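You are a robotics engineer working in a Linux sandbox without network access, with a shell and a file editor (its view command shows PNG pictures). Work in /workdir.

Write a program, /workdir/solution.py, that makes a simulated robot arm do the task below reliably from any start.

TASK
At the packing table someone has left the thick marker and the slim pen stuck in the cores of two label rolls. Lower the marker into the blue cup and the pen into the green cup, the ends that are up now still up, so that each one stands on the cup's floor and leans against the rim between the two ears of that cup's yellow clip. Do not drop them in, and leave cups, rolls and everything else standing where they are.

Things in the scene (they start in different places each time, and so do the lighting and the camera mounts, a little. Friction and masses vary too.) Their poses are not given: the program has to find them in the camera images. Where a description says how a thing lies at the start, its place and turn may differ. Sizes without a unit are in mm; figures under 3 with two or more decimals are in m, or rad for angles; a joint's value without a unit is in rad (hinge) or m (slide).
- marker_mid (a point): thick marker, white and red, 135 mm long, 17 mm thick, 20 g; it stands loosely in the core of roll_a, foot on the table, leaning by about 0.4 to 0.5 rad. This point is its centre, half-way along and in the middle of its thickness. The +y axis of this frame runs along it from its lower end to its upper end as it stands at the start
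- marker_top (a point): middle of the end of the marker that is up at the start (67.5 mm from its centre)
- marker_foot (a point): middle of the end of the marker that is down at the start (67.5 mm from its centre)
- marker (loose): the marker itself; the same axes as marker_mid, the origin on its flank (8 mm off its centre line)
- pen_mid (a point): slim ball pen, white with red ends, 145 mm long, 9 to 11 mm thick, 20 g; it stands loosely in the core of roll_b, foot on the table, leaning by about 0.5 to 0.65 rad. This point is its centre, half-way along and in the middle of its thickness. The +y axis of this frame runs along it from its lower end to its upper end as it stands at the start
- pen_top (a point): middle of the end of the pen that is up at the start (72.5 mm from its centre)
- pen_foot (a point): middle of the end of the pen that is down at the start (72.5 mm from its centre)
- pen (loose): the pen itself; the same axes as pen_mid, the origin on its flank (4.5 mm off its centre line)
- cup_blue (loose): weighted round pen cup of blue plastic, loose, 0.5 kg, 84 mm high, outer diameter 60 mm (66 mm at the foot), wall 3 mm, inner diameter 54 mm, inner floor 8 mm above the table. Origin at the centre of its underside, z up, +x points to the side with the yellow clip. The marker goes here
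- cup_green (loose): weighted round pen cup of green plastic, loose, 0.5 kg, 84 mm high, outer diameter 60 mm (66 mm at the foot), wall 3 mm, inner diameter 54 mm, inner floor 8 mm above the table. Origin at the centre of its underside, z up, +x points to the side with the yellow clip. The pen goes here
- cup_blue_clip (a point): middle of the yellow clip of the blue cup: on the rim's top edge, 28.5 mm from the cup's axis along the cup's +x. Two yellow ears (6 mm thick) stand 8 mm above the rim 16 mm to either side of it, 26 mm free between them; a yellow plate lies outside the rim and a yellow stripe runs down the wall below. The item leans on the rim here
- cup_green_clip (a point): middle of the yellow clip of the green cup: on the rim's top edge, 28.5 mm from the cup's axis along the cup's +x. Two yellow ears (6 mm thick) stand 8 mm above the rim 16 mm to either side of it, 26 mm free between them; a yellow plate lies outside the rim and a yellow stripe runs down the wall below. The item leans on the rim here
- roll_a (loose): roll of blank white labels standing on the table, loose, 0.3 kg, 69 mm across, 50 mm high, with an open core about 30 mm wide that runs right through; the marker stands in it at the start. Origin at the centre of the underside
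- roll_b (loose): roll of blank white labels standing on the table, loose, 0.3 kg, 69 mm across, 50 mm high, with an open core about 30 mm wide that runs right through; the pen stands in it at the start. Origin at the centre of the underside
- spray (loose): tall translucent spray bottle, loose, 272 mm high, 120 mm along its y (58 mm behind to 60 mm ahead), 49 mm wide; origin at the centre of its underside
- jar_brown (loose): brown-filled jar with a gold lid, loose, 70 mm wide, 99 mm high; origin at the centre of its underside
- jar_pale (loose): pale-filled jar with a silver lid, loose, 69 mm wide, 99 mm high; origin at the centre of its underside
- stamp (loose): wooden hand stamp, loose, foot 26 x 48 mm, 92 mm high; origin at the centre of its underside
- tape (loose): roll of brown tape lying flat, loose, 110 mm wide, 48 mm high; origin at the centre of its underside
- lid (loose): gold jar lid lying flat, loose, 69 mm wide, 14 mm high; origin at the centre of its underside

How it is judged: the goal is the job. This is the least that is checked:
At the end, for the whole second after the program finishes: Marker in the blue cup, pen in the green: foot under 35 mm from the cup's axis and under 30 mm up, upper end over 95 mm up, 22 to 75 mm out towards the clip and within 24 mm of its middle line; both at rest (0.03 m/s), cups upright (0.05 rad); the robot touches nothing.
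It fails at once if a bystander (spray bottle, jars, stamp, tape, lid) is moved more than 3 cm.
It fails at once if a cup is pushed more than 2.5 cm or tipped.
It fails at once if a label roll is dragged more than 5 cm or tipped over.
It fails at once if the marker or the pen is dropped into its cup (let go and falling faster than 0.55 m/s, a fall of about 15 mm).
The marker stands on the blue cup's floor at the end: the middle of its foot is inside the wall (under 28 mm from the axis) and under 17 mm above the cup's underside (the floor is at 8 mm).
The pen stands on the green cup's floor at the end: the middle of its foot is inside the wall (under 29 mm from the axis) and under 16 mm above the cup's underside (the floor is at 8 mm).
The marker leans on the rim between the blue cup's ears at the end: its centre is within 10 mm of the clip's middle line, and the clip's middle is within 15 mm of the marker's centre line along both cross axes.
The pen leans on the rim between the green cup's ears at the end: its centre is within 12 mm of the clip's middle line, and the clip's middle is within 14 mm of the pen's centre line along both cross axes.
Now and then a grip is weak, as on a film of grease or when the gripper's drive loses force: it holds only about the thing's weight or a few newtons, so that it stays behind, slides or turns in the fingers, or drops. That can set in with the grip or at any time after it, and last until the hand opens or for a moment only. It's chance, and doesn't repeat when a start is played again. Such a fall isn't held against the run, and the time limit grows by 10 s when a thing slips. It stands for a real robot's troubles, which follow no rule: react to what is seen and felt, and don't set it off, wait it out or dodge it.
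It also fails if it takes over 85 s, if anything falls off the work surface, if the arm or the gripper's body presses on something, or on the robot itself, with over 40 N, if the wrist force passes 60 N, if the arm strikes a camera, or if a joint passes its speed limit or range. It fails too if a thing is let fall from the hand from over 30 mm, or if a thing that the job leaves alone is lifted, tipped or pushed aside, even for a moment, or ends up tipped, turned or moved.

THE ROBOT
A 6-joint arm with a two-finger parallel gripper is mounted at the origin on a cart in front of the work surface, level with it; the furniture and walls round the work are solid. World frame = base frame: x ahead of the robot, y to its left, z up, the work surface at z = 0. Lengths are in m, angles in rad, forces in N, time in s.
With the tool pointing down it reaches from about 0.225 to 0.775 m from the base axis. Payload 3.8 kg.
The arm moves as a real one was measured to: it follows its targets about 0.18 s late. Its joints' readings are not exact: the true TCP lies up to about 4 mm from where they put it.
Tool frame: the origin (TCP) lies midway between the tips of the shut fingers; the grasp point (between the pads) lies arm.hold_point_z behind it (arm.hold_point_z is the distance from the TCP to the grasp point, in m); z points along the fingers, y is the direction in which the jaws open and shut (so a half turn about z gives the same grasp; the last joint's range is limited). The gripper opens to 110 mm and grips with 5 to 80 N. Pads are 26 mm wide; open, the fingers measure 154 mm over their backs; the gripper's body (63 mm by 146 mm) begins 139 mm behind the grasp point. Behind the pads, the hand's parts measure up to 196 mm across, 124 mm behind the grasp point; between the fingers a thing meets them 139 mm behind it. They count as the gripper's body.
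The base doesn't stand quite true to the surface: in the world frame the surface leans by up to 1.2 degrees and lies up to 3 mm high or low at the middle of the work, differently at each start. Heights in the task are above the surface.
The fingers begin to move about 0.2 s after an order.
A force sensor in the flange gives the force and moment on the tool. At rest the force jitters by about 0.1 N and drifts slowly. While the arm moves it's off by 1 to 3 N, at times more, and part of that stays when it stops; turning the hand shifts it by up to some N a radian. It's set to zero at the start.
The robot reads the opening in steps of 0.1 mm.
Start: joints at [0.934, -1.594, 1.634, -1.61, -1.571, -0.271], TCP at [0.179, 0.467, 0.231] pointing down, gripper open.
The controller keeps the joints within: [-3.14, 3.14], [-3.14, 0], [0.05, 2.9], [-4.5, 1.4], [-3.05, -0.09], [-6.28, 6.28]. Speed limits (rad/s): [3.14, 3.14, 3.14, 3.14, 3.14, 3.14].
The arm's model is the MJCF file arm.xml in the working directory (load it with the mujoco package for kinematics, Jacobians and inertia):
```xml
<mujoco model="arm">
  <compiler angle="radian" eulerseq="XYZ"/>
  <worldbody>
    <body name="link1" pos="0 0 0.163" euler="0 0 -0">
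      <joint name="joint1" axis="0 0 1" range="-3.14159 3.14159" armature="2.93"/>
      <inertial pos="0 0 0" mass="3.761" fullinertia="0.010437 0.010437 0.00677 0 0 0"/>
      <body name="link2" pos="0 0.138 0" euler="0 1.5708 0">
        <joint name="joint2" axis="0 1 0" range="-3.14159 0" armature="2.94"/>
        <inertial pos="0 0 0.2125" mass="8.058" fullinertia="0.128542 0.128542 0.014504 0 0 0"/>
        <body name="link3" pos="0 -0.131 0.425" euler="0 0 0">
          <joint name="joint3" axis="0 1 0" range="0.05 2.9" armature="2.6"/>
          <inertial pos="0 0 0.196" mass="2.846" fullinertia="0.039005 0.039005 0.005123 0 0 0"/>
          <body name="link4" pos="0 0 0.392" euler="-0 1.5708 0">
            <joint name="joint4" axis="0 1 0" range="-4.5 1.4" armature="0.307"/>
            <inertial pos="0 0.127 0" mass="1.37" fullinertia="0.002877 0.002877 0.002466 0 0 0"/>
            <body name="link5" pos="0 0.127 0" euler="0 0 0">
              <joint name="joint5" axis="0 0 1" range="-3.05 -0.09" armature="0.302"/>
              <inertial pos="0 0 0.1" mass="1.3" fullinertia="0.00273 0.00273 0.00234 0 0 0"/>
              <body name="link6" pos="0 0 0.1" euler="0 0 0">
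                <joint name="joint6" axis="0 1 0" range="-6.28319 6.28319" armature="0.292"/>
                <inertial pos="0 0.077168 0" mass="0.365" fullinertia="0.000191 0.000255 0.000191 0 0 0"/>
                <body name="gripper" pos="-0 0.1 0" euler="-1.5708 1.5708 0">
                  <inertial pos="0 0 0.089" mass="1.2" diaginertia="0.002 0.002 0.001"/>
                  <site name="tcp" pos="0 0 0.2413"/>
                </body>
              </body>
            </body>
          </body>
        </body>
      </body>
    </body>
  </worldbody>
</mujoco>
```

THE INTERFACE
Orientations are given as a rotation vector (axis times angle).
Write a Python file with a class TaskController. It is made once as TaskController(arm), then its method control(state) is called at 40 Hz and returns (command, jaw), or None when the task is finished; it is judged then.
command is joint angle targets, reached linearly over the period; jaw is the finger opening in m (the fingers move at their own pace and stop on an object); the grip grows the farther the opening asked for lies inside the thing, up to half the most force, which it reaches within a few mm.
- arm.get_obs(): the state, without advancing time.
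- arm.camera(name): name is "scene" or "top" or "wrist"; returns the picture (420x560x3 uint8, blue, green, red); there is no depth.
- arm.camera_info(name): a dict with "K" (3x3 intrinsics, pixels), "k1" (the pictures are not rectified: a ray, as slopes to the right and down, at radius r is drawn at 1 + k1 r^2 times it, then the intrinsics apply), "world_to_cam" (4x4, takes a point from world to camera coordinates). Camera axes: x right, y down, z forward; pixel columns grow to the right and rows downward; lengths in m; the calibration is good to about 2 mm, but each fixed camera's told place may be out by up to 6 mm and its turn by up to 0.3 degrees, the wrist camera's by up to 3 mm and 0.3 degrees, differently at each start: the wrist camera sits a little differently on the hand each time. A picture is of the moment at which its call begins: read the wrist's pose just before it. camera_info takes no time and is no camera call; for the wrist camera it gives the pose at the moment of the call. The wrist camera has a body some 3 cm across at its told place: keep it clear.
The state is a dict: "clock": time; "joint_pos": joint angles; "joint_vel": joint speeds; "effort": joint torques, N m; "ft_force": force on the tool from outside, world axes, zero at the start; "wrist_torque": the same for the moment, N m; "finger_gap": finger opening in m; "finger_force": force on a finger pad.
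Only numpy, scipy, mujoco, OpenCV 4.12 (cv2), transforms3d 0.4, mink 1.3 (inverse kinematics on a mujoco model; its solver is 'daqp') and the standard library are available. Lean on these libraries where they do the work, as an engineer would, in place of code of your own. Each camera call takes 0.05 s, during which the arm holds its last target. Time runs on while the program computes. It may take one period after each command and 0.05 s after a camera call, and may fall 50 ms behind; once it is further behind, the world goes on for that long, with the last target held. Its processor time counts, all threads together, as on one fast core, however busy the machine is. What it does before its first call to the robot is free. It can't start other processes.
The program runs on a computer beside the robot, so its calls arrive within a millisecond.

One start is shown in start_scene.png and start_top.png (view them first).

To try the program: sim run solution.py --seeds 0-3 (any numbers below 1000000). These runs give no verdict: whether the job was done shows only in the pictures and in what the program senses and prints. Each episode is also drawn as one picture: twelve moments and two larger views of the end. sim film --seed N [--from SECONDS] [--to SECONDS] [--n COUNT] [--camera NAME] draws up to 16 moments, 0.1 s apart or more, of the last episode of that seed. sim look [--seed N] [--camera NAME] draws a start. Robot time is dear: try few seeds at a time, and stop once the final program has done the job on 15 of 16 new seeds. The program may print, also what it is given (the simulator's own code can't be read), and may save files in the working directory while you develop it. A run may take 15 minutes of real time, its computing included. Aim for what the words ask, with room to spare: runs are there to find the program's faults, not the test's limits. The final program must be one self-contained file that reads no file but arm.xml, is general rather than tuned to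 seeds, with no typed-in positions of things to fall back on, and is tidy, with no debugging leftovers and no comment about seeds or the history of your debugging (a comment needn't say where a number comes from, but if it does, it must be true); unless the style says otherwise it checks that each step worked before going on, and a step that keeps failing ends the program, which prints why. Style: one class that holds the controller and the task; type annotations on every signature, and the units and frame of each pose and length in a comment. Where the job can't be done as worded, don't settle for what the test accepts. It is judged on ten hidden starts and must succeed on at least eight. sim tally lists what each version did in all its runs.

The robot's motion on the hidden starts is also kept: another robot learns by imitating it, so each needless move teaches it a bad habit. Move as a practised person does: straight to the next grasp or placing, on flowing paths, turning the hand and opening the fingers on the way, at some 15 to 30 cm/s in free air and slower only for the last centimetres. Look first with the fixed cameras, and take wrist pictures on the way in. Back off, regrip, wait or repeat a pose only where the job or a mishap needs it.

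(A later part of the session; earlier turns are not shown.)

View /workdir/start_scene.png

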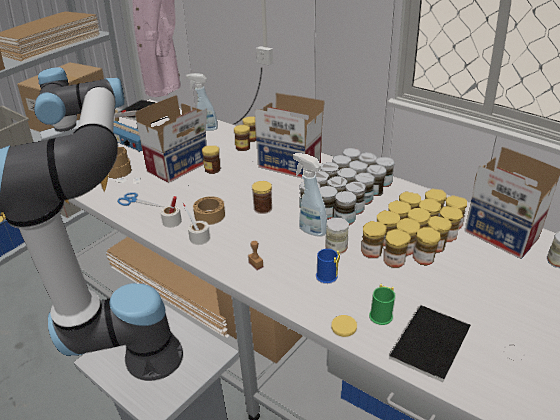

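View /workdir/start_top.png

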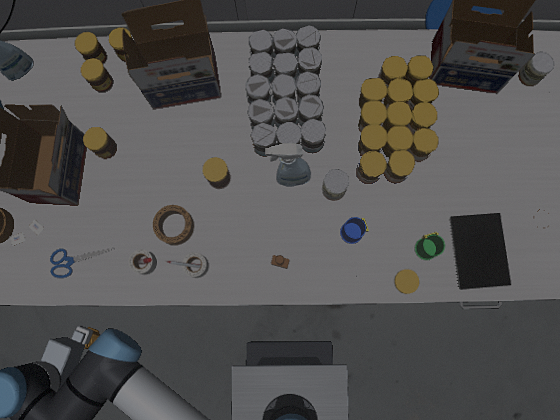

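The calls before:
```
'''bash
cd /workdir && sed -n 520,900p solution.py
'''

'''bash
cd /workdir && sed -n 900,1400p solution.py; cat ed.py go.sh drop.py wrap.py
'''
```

```text
    return float(np.linalg.norm(np.cross(line[0] - other[0], unit(other[1] - other[0]))))


def best_line(view: Record, item: Record, lines: Array) -> tuple[float, Array]:
    scores = likeness(view, item, lines)
    return float(scores.max()), lines[scores.argmax()]


def drifted(track: Record) -> Record:
    """The track, less sure by how much the arm's errors may change between two pictures."""
    return Record(x=track.x, P=track.P + covariance((1e-3, 1e-3, 5e-4), *[(2e-4,) * 3] * len(track.x)))


def search_reaches(view: Record, track: Record) -> tuple[float, ...]:
    """Shrinking search widths (px), starting from what the track's uncertainty calls for."""
    doubt = np.sqrt(track.P.diagonal().max()) * view.K[0, 0] / np.linalg.norm(track.x[0] - view.eye)
    return (14, 9, 5, 2) if doubt > 3 else (5, 2)


def rotation_of(pose: Array) -> Array:
    """Tool rotation matrices of one or many poses."""
    ahead = bearing(pose[..., 3])
    down = np.stack([ahead, np.cross(ahead, UP), 0 * ahead - UP], -1)
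    tilt = np.concatenate([pose[..., 4:], np.zeros_like(pose[..., :1])], -1)
    return Rotation.from_rotvec(tilt).as_matrix() @ down


def pose_of(position: Array, rotation: Array) -> Array:
    """Poses of one or many TCP positions and tool rotation matrices."""
    fingers = rotation[..., 2]
    tilt = unit(np.cross(-UP, fingers)) * np.arccos(np.clip(-fingers[..., 2:], -1, 1))
    ahead = Rotation.from_rotvec(-tilt).apply(rotation[..., 0].copy())
    heading = np.arctan2(ahead[..., 1:2], ahead[..., :1])
    return np.concatenate([position, heading, tilt[..., :2]], -1)


def to_world(pose: Array, points: Array) -> Array:
    """Points of the tool frame as they lie in the world at one or many poses."""
    return points @ np.swapaxes(rotation_of(pose), -1, -2) + pose[..., None, :3]


def matching_poses(held: Array, line: Array, rolls: Array) -> Array:
    """Poses that lay a held line (tool frame) on a world line, one per roll about that line.

    At no roll the jaws open level.
    """
    axis, own = unit(line[1] - line[0]), unit(held[1] - held[0])
    level = unit(np.cross(axis, UP))
    jaw = np.cos(rolls)[:, None] * level + np.sin(rolls)[:, None] * np.cross(axis, level)
    own_jaw = unit(np.array([0, 1, 0]) - own[1] * own)
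    rotation = (np.stack([0 * jaw + axis, jaw, np.cross(axis, jaw)], -1)
                @ np.array([own, own_jaw, np.cross(own, own_jaw)]))
    return pose_of(line[0] - rotation @ held[0], rotation)


def held_line(item: Record, slant: float, station: float, depth: float) -> Array:
    """The item's line, tool frame, with a station held at a depth behind the fingertips.

    slant is its angle to the fingers; its foot swings towards the wrist camera.
    """
    axis = np.array([np.sin(slant), 0, -np.cos(slant)])
    return np.outer([-station, item.length - station], axis) - depth * UP


def finger_points(gap: float, way: float) -> Array:
    """Points on the edges of one finger, tool frame; way is its side along y, +1 or -1."""
    return np.array([(x, way * (gap / 2 + back * min(0.001 + 0.5 * depth, 0.028)), -depth)
                     for depth in (0, 0.02, 0.05, 0.09, 0.14) for back in (0, 1)
                     for x in (-TIP_HALF_WIDTH, TIP_HALF_WIDTH)])


def hand_points(gap: float) -> Array:
    """Points on the fingers, the gripper's body, the wrist and its camera, tool frame."""
    body = [(x, y, z) for x in (-0.033, 0.033) for y in np.linspace(-0.075, 0.075, 7)
            for z in (-0.143, -0.19, -0.24)]
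    ends = [(0, y, z) for y in (-0.075, 0, 0.075) for z in (-0.143, -0.19)]
    camera = [(-0.085, y, z) for y in (-0.03, 0.005, 0.04) for z in (-0.2, -0.24)]
    wrist = 0.06 * bearing(HEADINGS[::60]) - 0.31 * UP
    return np.vstack([finger_points(gap, 1), finger_points(gap, -1), body, ends, camera, wrist])


def clearance(points: Array, obstacles: Array, margins: bool = True) -> Array:
    """Least distance from each set of points to the obstacles, negative inside one."""
    points = points[..., None].astype(np.float32)
    x, y, radius, height, margin = obstacles.astype(np.float32).T
    beside = np.sqrt((points[..., 0, :] - x) ** 2 + (points[..., 1, :] - y) ** 2) - radius
    return (np.maximum(beside, points[..., 2, :] - height) - margins * margin).min((-1, -2))


def stroke(start: float, change: Array, duration: float, ramp: float = RAMP) -> Record:
    """A smooth change of pose that speeds up, cruises and slows down; times in s."""
    return Record(start=start, change=change, duration=duration, ramp=min(ramp, duration / 2))


def pose_along(base: Array, strokes: list[Record], time: Array | float) -> Array:
    """The pose at one or many times, as the sum of overlapping strokes from a base pose."""
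    def run_up(elapsed: Array, ramp: float) -> Array:
        share = np.clip(elapsed / ramp, 0, 1)
        return ramp * (share ** 3 - share ** 4 / 2) + np.maximum(elapsed - ramp, 0)

    time = np.asarray(time)[..., None]
    pose = base + 0 * time
    for s in strokes:
        cruise = s.duration - s.ramp
        done = run_up(time - s.start, s.ramp) - run_up(time - s.start - cruise, s.ramp)
        pose = pose + s.change * done / cruise
    return pose


def shift(vector: Array) -> Array:
    """The change of pose that moves the hand by a vector without turning it."""
    return np.r_[vector, 0, 0, 0]


class TaskController:
    """Runs the task as a generator that yields one command per control period."""

    def __init__(self, arm: Any) -> None:
        cv2.setNumThreads(1)
        self.arm = arm
        model = mujoco.MjModel.from_xml_path("arm.xml")
        self.commanded, self.measured = mink.Configuration(model), mink.Configuration(model)
        self.tcp_task = mink.FrameTask("tcp", "site", position_cost=1.0, orientation_cost=0.3)
        self.limits = [mink.ConfigurationLimit(model)]
        self.items = [Record(**shape) for shape in ITEMS]
        self.cups: dict[str, Record] = {}
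        self.spray = np.zeros(3)  # x, y, heading
        self.first_views: list[Record] = []  # top and scene, before anything has moved
        self.mount_error = np.zeros(3)  # true minus told place of the wrist camera, tool frame
        self.state: dict[str, Any] = {}
        self.time = 0.0  # along the strokes, s
        self.base = np.zeros(6)  # pose that the strokes add to
        self.strokes: list[Record] = []
        self.jaw = 0.11  # opening asked for
        self.forces: list[Array] = []  # one reading per period
        self.carrying = False
        self.steps = self.run()

    def control(self, state: dict[str, Any]) -> Command | None:
        self.state = state
        self.forces.append(np.array(state["ft_force"]))
        try:
            return next(self.steps, None)
        except RuntimeError as reason:
            print(f"Stopped: {reason}")
            return None

    # ---------------------------------------------------------------- the task

    def run(self) -> Steps:
        self.commanded.update(np.array(self.state["joint_pos"]))
        self.base = self.hand_pose()
        self.calibrate_wrist()
        self.survey()
        for item in self.best_order():
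            yield from self.deliver(item)
        yield from self.finish()
        yield from self.wait(LAG)
        print("Done: both items stand in their cups and lean in the clips.")

    def deliver(self, item: Record) -> Steps:
        """Bring one item to its cup, starting afresh from wherever a mishap leaves it."""
        for _ in range(ATTEMPTS):
            try:
                if not self.carrying:
                    yield from self.pick(item)
                yield from self.place(item)
                return
            except Mishap as mishap:
                print(f"{self.state['clock']:.1f} s, {item.name}: {mishap}")
            item.doubtful, self.cups[item.cup].track.P = True, CUP_ERROR
            if not self.carrying:
                yield from self.find_again(item)
                if self.stands_right(item):
                    return
        if self.carrying:
            self.brake()
            yield from self.finish()
        raise RuntimeError(f"the {item.name} was not placed in {ATTEMPTS} attempts")

    def pick(self, item: Record) -> Steps:
        """Reach for the item, watching it on the way in, and grip it."""
        obstacles, fallen = self.obstacles(item), item.holder is None
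        if fallen:
            obstacles = np.vstack([obstacles, self.clutter(item.track.x[1])])
        grip = self.choose_grip(item, obstacles)

        def target() -> Array:
            pose = matching_poses(grip.held, item.track.x[:2], grip.roll)[0]
            return pose + shift(grip.on_table * TABLE_DOUBT * UP)

        self.jaw = 2 * item.radius + JAW_ROOM
        fingers = rotation_of(target())[:, 2]
        distance = max((target()[2] - FREE_HEIGHT) / fingers[2], 0.06)
        time_in = RAMP + distance / 0.17
        over = self.travel(target(), distance * fingers, time_in, obstacles)
        arrival = over - BLEND + time_in
        sightings = 0
        for moment in (over - 0.45, *np.linspace(over - 0.15, arrival - 0.2, 3)):
            yield from self.follow(moment)
            sightings += self.watch_item((yield from self.glance()), item)
            if not sightings and moment > over - 0.3 * fallen:
                self.halt()
                raise Mishap("it is not where it was expected")
            if fallen and moment < over:  # it takes several pictures to tell how high it lies
                grip = self.choose_grip(item, obstacles)
            self.steer(target(), latest=arrival + 0.3)
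        if grip.on_table:
            if (yield from self.feel_down(arrival, 2 * TABLE_DOUBT)):
                tips = to_world(self.goal(), finger_points(self.jaw, 1))
                item.track.x[:, 2] += tips[:, 2].min() + item.radius - item.track.x[1, 2]
                item.track.x[0, 2] = max(item.track.x[:, 2])
            self.leave(0.001 * UP, 0.2)
        yield from self.follow(arrival + 0.05)
        self.jaw = item.squeeze - 0.003 * fallen  # the fingertips, which grip it then, give way
        yield from self.wait(0.5)
        if self.state["finger_force"] < FIRM_GRIP:
            raise Mishap("the grip is empty or weak")
        pose = self.hand_pose()
        held = (item.track.x[:2] - pose[:3]) @ rotation_of(pose) * [1, 0, 1]
        item.held, item.gripped, item.doubtful = held, held, False
        item.holder, self.carrying = None, True

    def place(self, item: Record) -> Steps:
        """Carry the held item to its cup, stand it on the floor, let go and look at it."""
        cup, obstacles = self.cups[item.cup], self.obstacles(item)
        _, turn, roll = self.choose_release(item, item.gripped, obstacles)

        def hover() -> float:
            return DOUBTFUL_HOVER if item.doubtful else HOVER

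        def target(aim: Array) -> Array:
            """The pose with the foot hovering over its place; the held line aim sets the tilt."""
            line = self.release_line(item, turn)
            pose = matching_poses(aim, line, roll)[0]
            return pose + shift(line[0] + hover() * UP - to_world(pose, item.held)[0])

        line = to_world(self.goal(), item.held)
        way_out = UP + unit(line[1] - line[0]) * (lean_of(line) < LYING)
        rise = CARRY_HEIGHT - line[:, 2].min()
        if rise > 0.005:
            self.leave(way_out / way_out[2] * rise, 0.95)
        way_in = self.release_line(item, turn)[0] - cup.track.x[0] + (hover() - CARRY_HEIGHT) * UP
        time_in = 1.15
        over = self.travel(target(item.gripped), way_in, time_in, obstacles, item.held)
        arrival = over - BLEND + time_in
        sightings = 0
        for moment in over + np.array([-0.8, -0.45, -0.15, 0.1, 0.35]):
            yield from self.follow(moment)
            view = yield from self.glance()
            yield from self.check_hold(view, item)
            hide(view, to_world(view.pose, item.held), item.radius + 0.001)
            sightings += self.watch_cup(view, item.cup)
            self.steer(target(item.gripped), latest=arrival + 0.2)
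            if moment > over and not sightings:
                self.halt()
                raise Mishap("its cup is not where it was expected")
        if swing_between(item.held, item.gripped) > SMALL_SLIP:
            # It may be swinging freely, so it is given its lean only once it is inside the cup.
            yield from self.follow(arrival - 0.2)
            _, roll = self.best_roll(item.held, self.release_line(item, turn), item, obstacles)
            self.steer(target(item.held))
            arrival = self.end()
        if not (yield from self.feel_down(arrival, hover() + OVERTRAVEL)):
            print(f"{self.state['clock']:.1f} s, {item.name}: lowered fully, no floor felt")

        self.jaw, self.carrying = 2 * item.radius + JAW_ROOM, False
        self.start_track(item, self.release_line(item, turn), item.cup)
        yield from self.wait(0.2)
        self.withdraw()
        yield from self.wait(0.45)
        view = yield from self.glance()
        self.watch_cup(view, item.cup)
        if not (self.watch_item(view, item) and self.stands_right(item)):
            raise Mishap("it is not seen to lean in the clip")

    def feel_down(self, arrival: float, depth: float) -> Steps:
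        """Run on from the way in into a creep that stops on touch; false if nothing is felt."""
        self.strokes.append(stroke(max(arrival - 0.25, self.time), shift(-depth * UP),
                                   depth / CREEP + 0.2, 0.2))
        yield from self.follow(arrival + LAG)
        start, end = len(self.forces), self.end() + LAG
        while self.time < end:
            yield self.command()
            if self.forces[-1][2] - np.median(self.forces[start - 3:], axis=0)[2] > TOUCH_FORCE:
                self.halt()
                return True
            self.guard()
        return False

    def find_again(self, item: Record) -> Steps:
        """Open the hand and find the item, going over a doubtful find for a closer look."""
        self.brake()
        self.jaw = 2 * item.radius + JAW_ROOM
        yield from self.wait(0.3)
        self.withdraw()
        visited: list[Array] = []
        for _ in range(ATTEMPTS):
            yield from self.follow(self.end() + 0.3, guarded=False)
            view = self.look("wrist")
            for colour in self.cups:
                self.watch_cup(view, colour)
            finds = self.search(view, item)
            score, line, holder = finds[0]
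            if score > SURE_FIND and np.hypot(*(line.mean(0) - view.eye)[:2]) < 0.15:
                self.start_track(item, line, holder)
                self.watch_item(view, item)
                return
            finds += self.search(self.look("top"), item)
            leads = [(score, line.mean(0)) for score, line, _ in finds if score > POSSIBLE_FIND
                     and all(np.linalg.norm(line.mean(0) - spot) > 0.04 for spot in visited)]
            goal = self.goal()
            goal[2], goal[4:] = LOOKOUT_HEIGHT, 0
            if leads:  # bring it under the camera, clear of the fingers
                visited.append(max(leads, key=lambda lead: lead[0])[1])
                goal[3] = np.arctan2(visited[-1][1], visited[-1][0]) + np.pi
                goal[:2] = (visited[-1] + 0.11 * bearing(goal[3]))[:2]
            elif np.hypot(*goal[:2]) > REACH[0] + 0.08:  # let the top camera see the whole table
                goal[:2] = (REACH[0] + 0.06) * unit(goal[:2])
            else:
                break
            self.travel(goal, np.zeros(3), BLEND, self.obstacles(item))
        raise RuntimeError(f"the {item.name} is nowhere to be seen within reach")

    def stands_right(self, item: Record) -> bool:
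        """Whether the item, as last seen, stands in its cup and leans between the ears."""
        cup = self.cups[item.cup]
        axes = np.array([bearing(cup.heading), bearing(cup.heading + np.pi / 2), UP])
        foot, top = (item.track.x[:2] - cup.track.x[0]) @ axes.T  # cup frame
        at_rim = foot + (top - foot) * (CUP_HEIGHT - foot[2]) / max(top[2] - foot[2], 0.01)
        return bool(item.holder == item.cup and foot[2] < CUP_FLOOR + 0.007
                    and at_rim[0] > CUP_BORE - item.radius - 0.008
                    and abs(at_rim[1]) < 0.015 - item.radius and abs(foot[1] + top[1]) / 2 < 0.008)

    # ---------------------------------------------------------------- seeing

    def look(self, camera: str) -> Record:
        """Take a picture, balanced so that the table is grey, with the robot masked out."""
        self.state = self.arm.get_obs()
        info = self.arm.camera_info(camera)
        image = self.arm.camera(camera)
        gain = 180 / np.maximum(np.percentile(image[20:300:8, 100:460:8], 70, axis=(0, 1)), 1)
        place = np.linalg.inv(info["world_to_cam"])
        view = Record(image=cv2.transform(image.astype(np.float32), np.diag(gain)),
                      K=np.array(info["K"]), k1=info["k1"], eye=place[:3, 3], axes=place[:3, :3],
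                      clear=np.ones(image.shape[:2], np.float32), pose=self.hand_pose())
        if camera == "wrist":
            view.eye = view.eye + rotation_of(view.pose) @ self.mount_error
            for way in (1, -1):
                hide(view, to_world(view.pose, finger_points(self.state["finger_gap"], way)), 0.001)
            view.clear[BODY_ROW:] = 0
        else:
            joints = np.vstack([self.measured.data.xpos, view.pose[:3]])
            for link in zip(joints[:-1], joints[1:]):
                hide(view, np.array(link), 0.08)
        return view

    def glance(self) -> Steps:
        """Take a wrist picture on the move; longer steps around it make up for its pause."""
        yield self.command(2 * PERIOD)
        view = self.look("wrist")
        self.time += PERIOD
        return view

    def calibrate_wrist(self) -> None:
        """Find how the wrist camera sits on the hand from where it sees the open fingertips."""
        view = in_tool_frame(self.look("wrist"))
        view.clear[:] = 1
        half = self.state["finger_gap"] / 2
        offsets, outward = [], []
        for way in (1, -1):
            for x in np.linspace(-0.010, 0.008, 12):
                offsets.append((x, way * half, 0))
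                outward.append((0, -0.001 * way, 0))
            for depth in np.linspace(0.005, 0.030, 12):
                offsets.append((-TIP_HALF_WIDTH, way * (half + 0.5 * depth), -depth))
                outward.append((-0.001, 0.0003 * way, 0))
        group = (np.ones((len(offsets), 1)), np.array(offsets), np.array(outward), "brown")
        prior = Record(x=np.zeros((1, 3)), P=covariance((0.002, 0.002, 0.002), (0, 0, 0)))
        fit = fit_outline(view, prior, lambda x: [group], (8, 3, 2))
        if fit.support < 0.6:
```

```text
        if fit.support < 0.6:
            raise RuntimeError("the wrist camera does not show the fingertips")
        self.mount_error = -fit.x[0]

    def survey(self) -> None:
        """Find the cups, the rolls with their items and the spray bottle from above."""
        self.first_views = [self.look("top"), self.look("scene")]
        view = self.first_views[0]
        for colour in ("blue", "green"):
            score, place = spots_of(view, colour, CUP_HEIGHT / 2, (0, 0.031), (0.044, 0.052), 1)[0]
            if score < 0.55:
                raise RuntimeError(f"the {colour} cup is not to be seen")
            track = Record(x=place[None], P=covariance((0.005, 0.005, 0.001), (0, 0, 0)))
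            track = fit_outline(view, track, lambda x: cup_outline(view, colour, x), (4, 2))
            track.P = CUP_ERROR
            votes = clip_scores(view, track.x[0], HEADINGS)
            self.cups[colour] = Record(track=track, votes=votes, heading=HEADINGS[votes.argmax()])
        self.spray = fit_spray(view, [cup.track.x[0] for cup in self.cups.values()])

        ring = ROLL_HEIGHT * UP + 0.021 * bearing(HEADINGS)
        rolls = [place for _, place in spots_of(view, "brown", ROLL_HEIGHT, (0.018, 0.023),
                                                (0.027, 0.033), 5)
                 if np.percentile(shade(view, place + ring, "brown"), 35) > 0.25]
        if len(rolls) < 2:
            raise RuntimeError("the two label rolls are not to be seen")
        finds = [[best_line(view, item, lines_in_roll(item, roll)) for roll in rolls]
                 for item in self.items]
        pair = max(permutations(range(len(rolls)), 2),
                   key=lambda pair: finds[0][pair[0]][0] + finds[1][pair[1]][0])
        for item, options, index in zip(self.items, finds, pair):
            score, line = options[index]
            if score < 0.9:
                raise RuntimeError(f"the {item.name} is not to be seen in its roll")
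            item.roll = rolls[index]
            self.start_track(item, line, "roll")

    def watch_item(self, view: Record, item: Record) -> bool:
        """Refine a free item's line from a wrist picture; false if the picture does not fit."""
        prior = drifted(item.track)
        fit = fit_outline(view, prior, lambda x: item_outline(view, item, x),
                          search_reaches(view, prior), item.length)
        if fit.support < 0.5:
            return False
        item.track = fit
        if item.holder == "roll":
            item.roll = fit.x[2]
        return True

    def seen_slip(self, view: Record, item: Record) -> Array | None:
        """The held item's new line (tool frame) if it has turned or slid between the pads."""
        foot, top = item.gripped
        pivot = foot + (top - foot) * item.grip / item.length
        slant = np.arctan2(top[0] - foot[0], foot[2] - top[2])
        turns, slides = (grid.ravel() for grid in np.meshgrid(
            np.arange(-slant, 0.15, 0.02), np.arange(0, 0.025, 0.004)))
        axes = np.c_[np.sin(slant + turns), 0 * turns, -np.cos(slant + turns)]
        stations = np.c_[-item.grip - slides, item.length - item.grip - slides]
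        lines = pivot + stations[..., None] * axes[:, None]
        scores = held_likeness(in_tool_frame(view), item, np.vstack([item.held[None], lines]))
        gains = scores[1:] - scores[0] - 60 * slides - 30 * np.maximum(turns, -0.1 * turns)
        return lines[gains.argmax()] if gains.max() > 4 else None

    def check_hold(self, view: Record, item: Record) -> Steps:
        """Take up a small shift of the held item; a large one, seen twice, is a mishap."""
        for confirming in (False, True):
            line = self.seen_slip(view, item)
            if line is None:
                return
            if swing_between(line, item.held) < SMALL_SLIP:
                item.held, item.doubtful = line, True
                return
            if confirming:
                item.held = line
                self.brake()
                raise Mishap("it has turned between the pads")
            yield from self.follow(self.time + 0.05)
            view = yield from self.glance()

    def search(self, view: Record, item: Record) -> list[tuple[float, Array, str | None]]:
        """Where a lost item may be, in its roll or cup or fallen: (score, line, holder), best first."""
        for other in self.items:
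            if other is not item:
                hide(view, other.track.x[:2], other.radius + 0.008)
        finds = [(*best_line(view, item, lines), holder) for holder, lines in (
            ("roll", lines_in_roll(item, item.roll)),
            (item.cup, lines_in_cup(item, self.cups[item.cup].track.x[0])))]
        for heights in FALLEN_HEIGHTS:
            lines = lines_on_table(view, item, *(item.radius + np.array(heights)))
            lines = lines[likeness(view, item, lines).argsort()[-40:]]
            # What covered the table from the start is not the item.
            bare = is_bare(self.first_views[0], np.linspace(lines[:, 0], lines[:, 1], 8, axis=1))
            scores = (fallen_likeness(view, item, lines) - 0.5 * (1 - bare.mean(1))
                      - 0.15 * any(heights))
            finds.append((scores.max(), lines[scores.argmax()], None))
        return sorted(finds, key=lambda find: -find[0])

    def start_track(self, item: Record, line: Array, holder: str | None) -> None:
        """Begin to follow an item that stands in its "roll" or its cup, or in no holder."""
        item.holder = holder
        if holder == "roll":
            item.track = Record(x=np.vstack([line, item.roll]), P=IN_ROLL_ERROR)
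        elif holder:
            item.track = Record(x=line, P=STANDING_ERROR)
        else:
            item.track = Record(x=line, P=PROPPED_ERROR if line[:, 2].max() > 0.02 else FLAT_ERROR)

    def watch_cup(self, view: Record, colour: str) -> bool:
        """Refine a cup's place and heading from a wrist picture; false if it is not seen."""
        cup = self.cups[colour]
        prior = drifted(cup.track)
        fit = fit_outline(view, prior, lambda x: cup_outline(view, colour, x),
                          search_reaches(view, prior))
        if fit.support < 0.5:
            return False
        cup.track = fit
        scores = clip_scores(view, fit.x[0], HEADINGS) * (np.abs(wrap(HEADINGS - cup.heading)) < 0.4)
        cup.votes = 0.8 * cup.votes + scores * scores.max() ** 2  # clear sightings count most
        cup.heading = HEADINGS[cup.votes.argmax()]
        return True

    # ---------------------------------------------------------------- planning

    def release_line(self, item: Record, turn: float = 0.0) -> Array:
        """The item's line when let go: on the floor, just short of the wall and of the rim.

        It leans towards the clip, or by a turn away from it.
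        """
        cup = self.cups[item.cup]
        return leaning_lines(item, cup.track.x[0], CUP_BORE - FOOT_ROOM, CUP_FLOOR,
                             cup.heading + turn, item.lean)

    def obstacles(self, item: Record, other_placed: bool = False) -> Array:
        """What the hand must avoid while it deals with the item."""
        across = bearing(self.spray[2] + np.pi / 2)[:2]
        rows = [(*(self.spray[:2] + along * across), 0.028, SPRAY_HEIGHT + 0.005, 0.015)
                for along in (-0.04, -0.013, 0.013, 0.04)]
        for colour, cup in self.cups.items():
            x, y, z = cup.track.x[0]
            rows.append((x, y, 0.036, z + EAR_TOP - 0.002, 0.003 if colour == item.cup else 0.01))
        for other in self.items:
            rows.append((*other.roll[:2], ROLL_RADIUS, other.roll[2] + ROLL_HEIGHT, 0.004))
            if other is not item:
                line = self.release_line(other) if other_placed else other.track.x[:2]
                rows += [(x, y, other.radius, z + 0.003, 0.012)
                         for x, y, z in np.linspace(*line, 5)[2:]]
        return np.array(rows)

    def clutter(self, centre: Array) -> Array:
        """Obstacles round a point where both fixed cameras saw something other than a known thing."""
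        span = np.arange(-0.09, 0.091, 0.012)
        cells = np.dstack([*np.meshgrid(centre[0] + span, centre[1] + span),
                           np.zeros((len(span),) * 2)]).reshape(-1, 3)
        for known in [cup.track.x[0] for cup in self.cups.values()] + [i.roll for i in self.items]:
            cells = cells[np.hypot(*(cells - known).T[:2]) > 0.06]
        taken = np.logical_and.accumulate([
            ~np.any([is_bare(view, cells + height * UP) for view in self.first_views], 0)
            for height in (0.025, 0.045, 0.08)])
        heights = np.array([0, 0, 0.055, 0.105])[taken.sum(0)]
        return np.array([(x, y, 0.002, height, 0.008)
                         for (x, y, _), height in zip(cells, heights) if height]).reshape(-1, 5)

    def best_roll(self, held: Array, line: Array, item: Record, obstacles: Array,
                  rolls: Array = ROLLS) -> tuple[float, Array]:
        """Cost and angle of the best roll of the hand about a line.

        Best is upright and clear of things, with the wrist within reach.
        """
        poses = matching_poses(held, line, rolls)
        points = to_world(poses, hand_points(2 * item.radius + JAW_ROOM))
        room = clearance(points, obstacles)
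        tcp = np.hypot(*poses.T[:2])
        wrist = np.hypot(*to_world(poses, -WRIST_LENGTH * UP[None])[:, 0].T[:2])
        strain = np.maximum(wrist - np.maximum(tcp, WRIST_REACH[1]), WRIST_REACH[0] - wrist)
        cost = ((poses[:, 4:] ** 2).sum(1) + 0.1 * rolls ** 2
                + 100 * np.maximum(-room, 0) + 30 * np.maximum(strain, 0))
        return cost.min(), rolls[[cost.argmin()]]

    def choose_release(self, item: Record, held: Array, obstacles: Array
                       ) -> tuple[float, float, Array]:
        """Cost, turn away from the clip and roll of the hand for standing a held line in the cup.

        Where the clip can't be served with that grip, the item is stood in another way round,
        to be gripped anew from there.
        """
        options = []
        for turn in (0, np.pi / 2, -np.pi / 2, np.pi):
            cost, roll = self.best_roll(held, self.release_line(item, turn), item, obstacles)
            options.append((cost + REGRIP_COST * (turn != 0), turn, roll))
            if options[0][0] < REGRIP_COST:
                break
        return min(options, key=lambda option: option[0])

    def choose_grip(self, item: Record, obstacles: Array) -> Record:
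        """The line to hold (tool frame) and the hand's roll that suit both the pick and the cup."""
        line = item.track.x[:2]
        lean, grips = lean_of(line), []
        lying = lean > LYING
        on_table = line[1, 2] < item.roll[2] + 0.02
        for slant in (lean - np.array([0.3, 0.15, 0]) if lying
                      else item.lean + np.array([0, -0.2, 0.2, 0.4, -0.35])):
            shallow = item.radius - 0.001 - TIP_HALF_WIDTH * np.sin(abs(lean - slant))
            held = held_line(item, slant, item.grip, shallow if on_table else GRIP_DEPTH)
            cost, roll = self.best_roll(held, line, item, obstacles, np.zeros(1) if lying else ROLLS)
            cost += self.choose_release(item, held, obstacles)[0]
            grips.append(Record(cost=cost, held=held, roll=roll, on_table=on_table))
            if cost < 0.04:
                break
        return min(grips, key=lambda grip: grip.cost)

    def best_order(self) -> list[Record]:
        """The items in the order that makes for the least travel and the freest grips."""
        def cost(order: list[Record]) -> float:
            stops = [self.base[:3]] + [line[1] for item in order
                                       for line in (item.track.x, self.release_line(item))]
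            return np.linalg.norm(np.diff(stops, axis=0), axis=1).sum() + sum(
                self.choose_grip(item, self.obstacles(item, item is order[1])).cost
                for item in order)

        return min(self.items, self.items[::-1], key=cost)

    def travel(self, goal: Array, way_in: Array, time_in: float, obstacles: Array,
               held: Array | None = None) -> float:
        """Add a flowing path to a pose, ending with the straight way in, which takes time_in.

        The path bows as far as it must to keep the hand and any held line off the obstacles.
        Returns the time at which the hand has come over the goal and is on its way in.
        """
        origin = self.goal()
        change = goal - shift(way_in) - origin
        swing = np.arctan2(goal[1], goal[0]) - np.arctan2(origin[1], origin[0])
        change[3] = swing + wrap(change[3] - swing)
        last_joint = np.arctan2(goal[1], goal[0]) - origin[3] - change[3] - np.pi
        if abs(last_joint) > 5.4:
            change[3] += 2 * np.pi * np.sign(last_joint)
        start = max(self.time, self.end() - BLEND)
        inward = -unit((origin + goal)[:3] * [1, 1, 0])
        hand = hand_points(self.jaw)
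        points = hand if held is None else np.vstack([hand, np.linspace(*held, 8)])
        options = []
        for back, up in BOWS:
            bow = shift(back * inward + up * UP)
            length = np.hypot(np.linalg.norm(change[:3]), 2.6 * np.linalg.norm(bow))
            duration = RAMP + max(length / SPEED, abs(change[3] - swing) / TURN_SPEED,
                                  np.linalg.norm(change[4:]) / TILT_SPEED, 0.25)
            half = 0.6 * duration
            strokes = [stroke(start, change, duration), stroke(start, bow, half, half),
                       stroke(start + duration - half, -bow, half, half),
                       stroke(start + duration - BLEND, shift(way_in), time_in)]
            poses = pose_along(self.base, self.strokes + strokes,
                               start + np.linspace(0.3, duration - 0.2, 30))
            swept = to_world(poses, points).reshape(-1, 3)
            room = clearance(swept, obstacles)
            options.append((np.linalg.norm(bow) + 50 * max(-room, 0), swept, duration, strokes))
            if room >= 0:
                break
        _, swept, duration, strokes = min(options, key=lambda option: option[0])
        descent = to_world(np.linspace(goal - shift(way_in), goal, 6), hand).reshape(-1, 3)
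        if clearance(np.vstack([swept, descent]), obstacles, margins=False) < 0:
            raise RuntimeError("there is no free way for the hand")
        self.strokes += strokes
        return start + duration

    # ---------------------------------------------------------------- moving

    def hand_pose(self) -> Array:
        """The pose that the joints' readings give."""
        self.measured.update(np.array(self.state["joint_pos"]))
        tcp = self.measured.get_transform_frame_to_world("tcp", "site")
        return pose_of(tcp.translation(), tcp.rotation().as_matrix())

    def goal(self) -> Array:
        """The pose at which the strokes will end."""
        return self.base + sum(s.change for s in self.strokes)

    def end(self) -> float:
        """The time at which the strokes will end."""
        return max([self.time] + [s.start + s.duration for s in self.strokes])

    def leave(self, vector: Array, duration: float) -> None:
        self.strokes.append(stroke(self.time, shift(vector), duration))

    def withdraw(self) -> None:
        """Draw the empty hand back along its fingers, up to the height at which it travels."""
        fingers = rotation_of(self.goal())[:, 2]
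        rise = FREE_HEIGHT - self.goal()[2]
        if rise > 0.005:
            self.leave(fingers * rise / fingers[2], 0.45 + rise / 0.22)

    def brake(self) -> None:
        """Drop the planned path and come smoothly to rest."""
        ramp = 0.3
        now, soon = pose_along(self.base, self.strokes, self.time + np.array([0, PERIOD]))
        change = (soon - now) / PERIOD * ramp
        self.base, self.strokes = now - change / 2, [stroke(self.time - ramp, change, 2 * ramp, ramp)]

    def guard(self) -> None:
        """Raise a mishap if the carried item is gone or the hand runs into something."""
        empty = self.state["finger_force"] < 0.5 and self.state["finger_gap"] < self.jaw + 0.001
        if self.carrying and empty:
            self.carrying = False
            raise Mishap("it slipped out of the hand")
        if len(self.forces) > 12:
            change = np.array(self.forces[-2:]) - np.median(self.forces[-12:-2], axis=0)
            if np.linalg.norm(change, axis=1).min() > BUMP_FORCE:
                self.halt()
                self.forces.clear()
                raise Mishap("the hand met something on its way")

    def steer(self, goal: Array, latest: float = np.inf) -> None:
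        """Bend the motion under way so that it ends at a corrected pose by the latest time."""
        change = goal - self.goal()
        change[3] = wrap(change[3])
        duration = 0.3 + max(np.linalg.norm(change[:3]) / 0.06, np.linalg.norm(change[3:]) / 0.6)
        if self.time + duration > latest:
            self.halt()
            raise Mishap("the goal moved too far to be reached in one go")
        self.strokes.append(stroke(self.time, change, duration))

    def halt(self) -> None:
        """Stop where the hand now is, taking back the part of the targets it has yet to follow."""
        heading = pose_along(self.base, self.strokes, self.time)[3]
        self.base, self.strokes = self.hand_pose(), []
        self.base[3] = heading + wrap(self.base[3] - heading)

    def command(self, step: float = PERIOD) -> Command:
        """Advance along the strokes and solve for the joints."""
        self.time += step
        for done in [s for s in self.strokes if s.start + s.duration <= self.time]:
            self.base = self.base + done.change
        self.strokes = [s for s in self.strokes if s.start + s.duration > self.time]
        self.solve_joints(self.commanded, pose_along(self.base, self.strokes, self.time), 2)
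        return self.commanded.q, self.jaw

    def solve_joints(self, joints: mink.Configuration, pose: Array, rounds: int) -> None:
        self.tcp_task.set_target(mink.SE3.from_rotation_and_translation(
            mink.SO3.from_matrix(rotation_of(pose)), pose[:3]))
        for _ in range(rounds):
            step = mink.solve_ik(joints, [self.tcp_task], 1.0, "daqp", 1e-6, limits=self.limits)
            joints.integrate_inplace(step, 1.0)

    def follow(self, until: float, guarded: bool = True) -> Steps:
        while self.time < until:
            yield self.command()
            if guarded:
                self.guard()

    def wait(self, duration: float) -> Steps:
        yield from self.follow(self.time + duration, guarded=False)

    def finish(self) -> Steps:
        yield from self.follow(self.end(), guarded=False)
s=open('solution.py').read()
def rep(a,b):
    global s
    assert s.count(a)==1,(s.count(a),a); s=s.replace(a,b)
def between(a,b,new):
    global s
    i=s.index(a);j=s.index(b,i);s=s[:i]+new+s[j:]
def save(): open('solution.py','w').write(s)
cat solution.py wrap.py $2 > dbg.py; sim run dbg.py --seeds $1
_W=TaskController
class TaskController(_W):
    WHEN=[1.6,None,1.6]
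    def control(s,st):
        c=super().control(st)
        if not hasattr(s,'n'): s.n=-1;s.was=False;s.t0=None
        if s.carrying and not s.was:
            s.n+=1;w=s.WHEN[s.n] if s.n<len(s.WHEN) else None;s.t0=None if w is None else st['clock']+w
        s.was=s.carrying
        if c and s.t0 and s.t0<st['clock']<s.t0+.12: c=(c[0],.022)
        return c
    def search(s,v,it):
        r=super().search(v,it);print('  search %.1f'%s.state['clock'],round(float(r[0][0]),2),r[0][2],(r[0][1]*1e3).round().ravel());return r
import pickle, copy, time as _t, zlib
_Base=TaskController
class _Arm:
    def __init__(s,a,c): s.a=a;s.c=c;s.hold_point_z=a.hold_point_z
    def get_obs(s): return s.a.get_obs()
    def camera_info(s,n): s.i=s.a.camera_info(n);return s.i
    def camera(s,n):
        im=s.a.camera(n);s.c.pics.append(dict(name=n,info=s.i,im=im,obs=s.c.state));return im
class TaskController(_Base):
    def __init__(s,arm):
        s.pics=[];s.log=[];super().__init__(_Arm(arm,s))
    def control(s,st):
        n=len(s.pics);t=_t.process_time();c=super().control(st)
        for p in s.pics[n:]: p.update(k=s.k,items=copy.deepcopy(s.items),cups=copy.deepcopy(s.cups),mount=s.mount_error,spray=s.spray)
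        s.log.append((st,c,_t.process_time()-t))
        if c is None or len(s.log)%100==0: s.save()
        return c
    k=0
    def deliver(s,it):
        s.k=int(it.name=='pen');return (yield from super().deliver(it))
    def save(s):
        if not hasattr(s,'fn'):
            s.fn='d/run_%.3f_%.3f.pk'%tuple(np.linalg.inv(s.pics[1]['info']['world_to_cam'])[:2,3]);print(s.fn)
        pickle.dump((s.log,s.pics),open(s.fn,'wb'))
```

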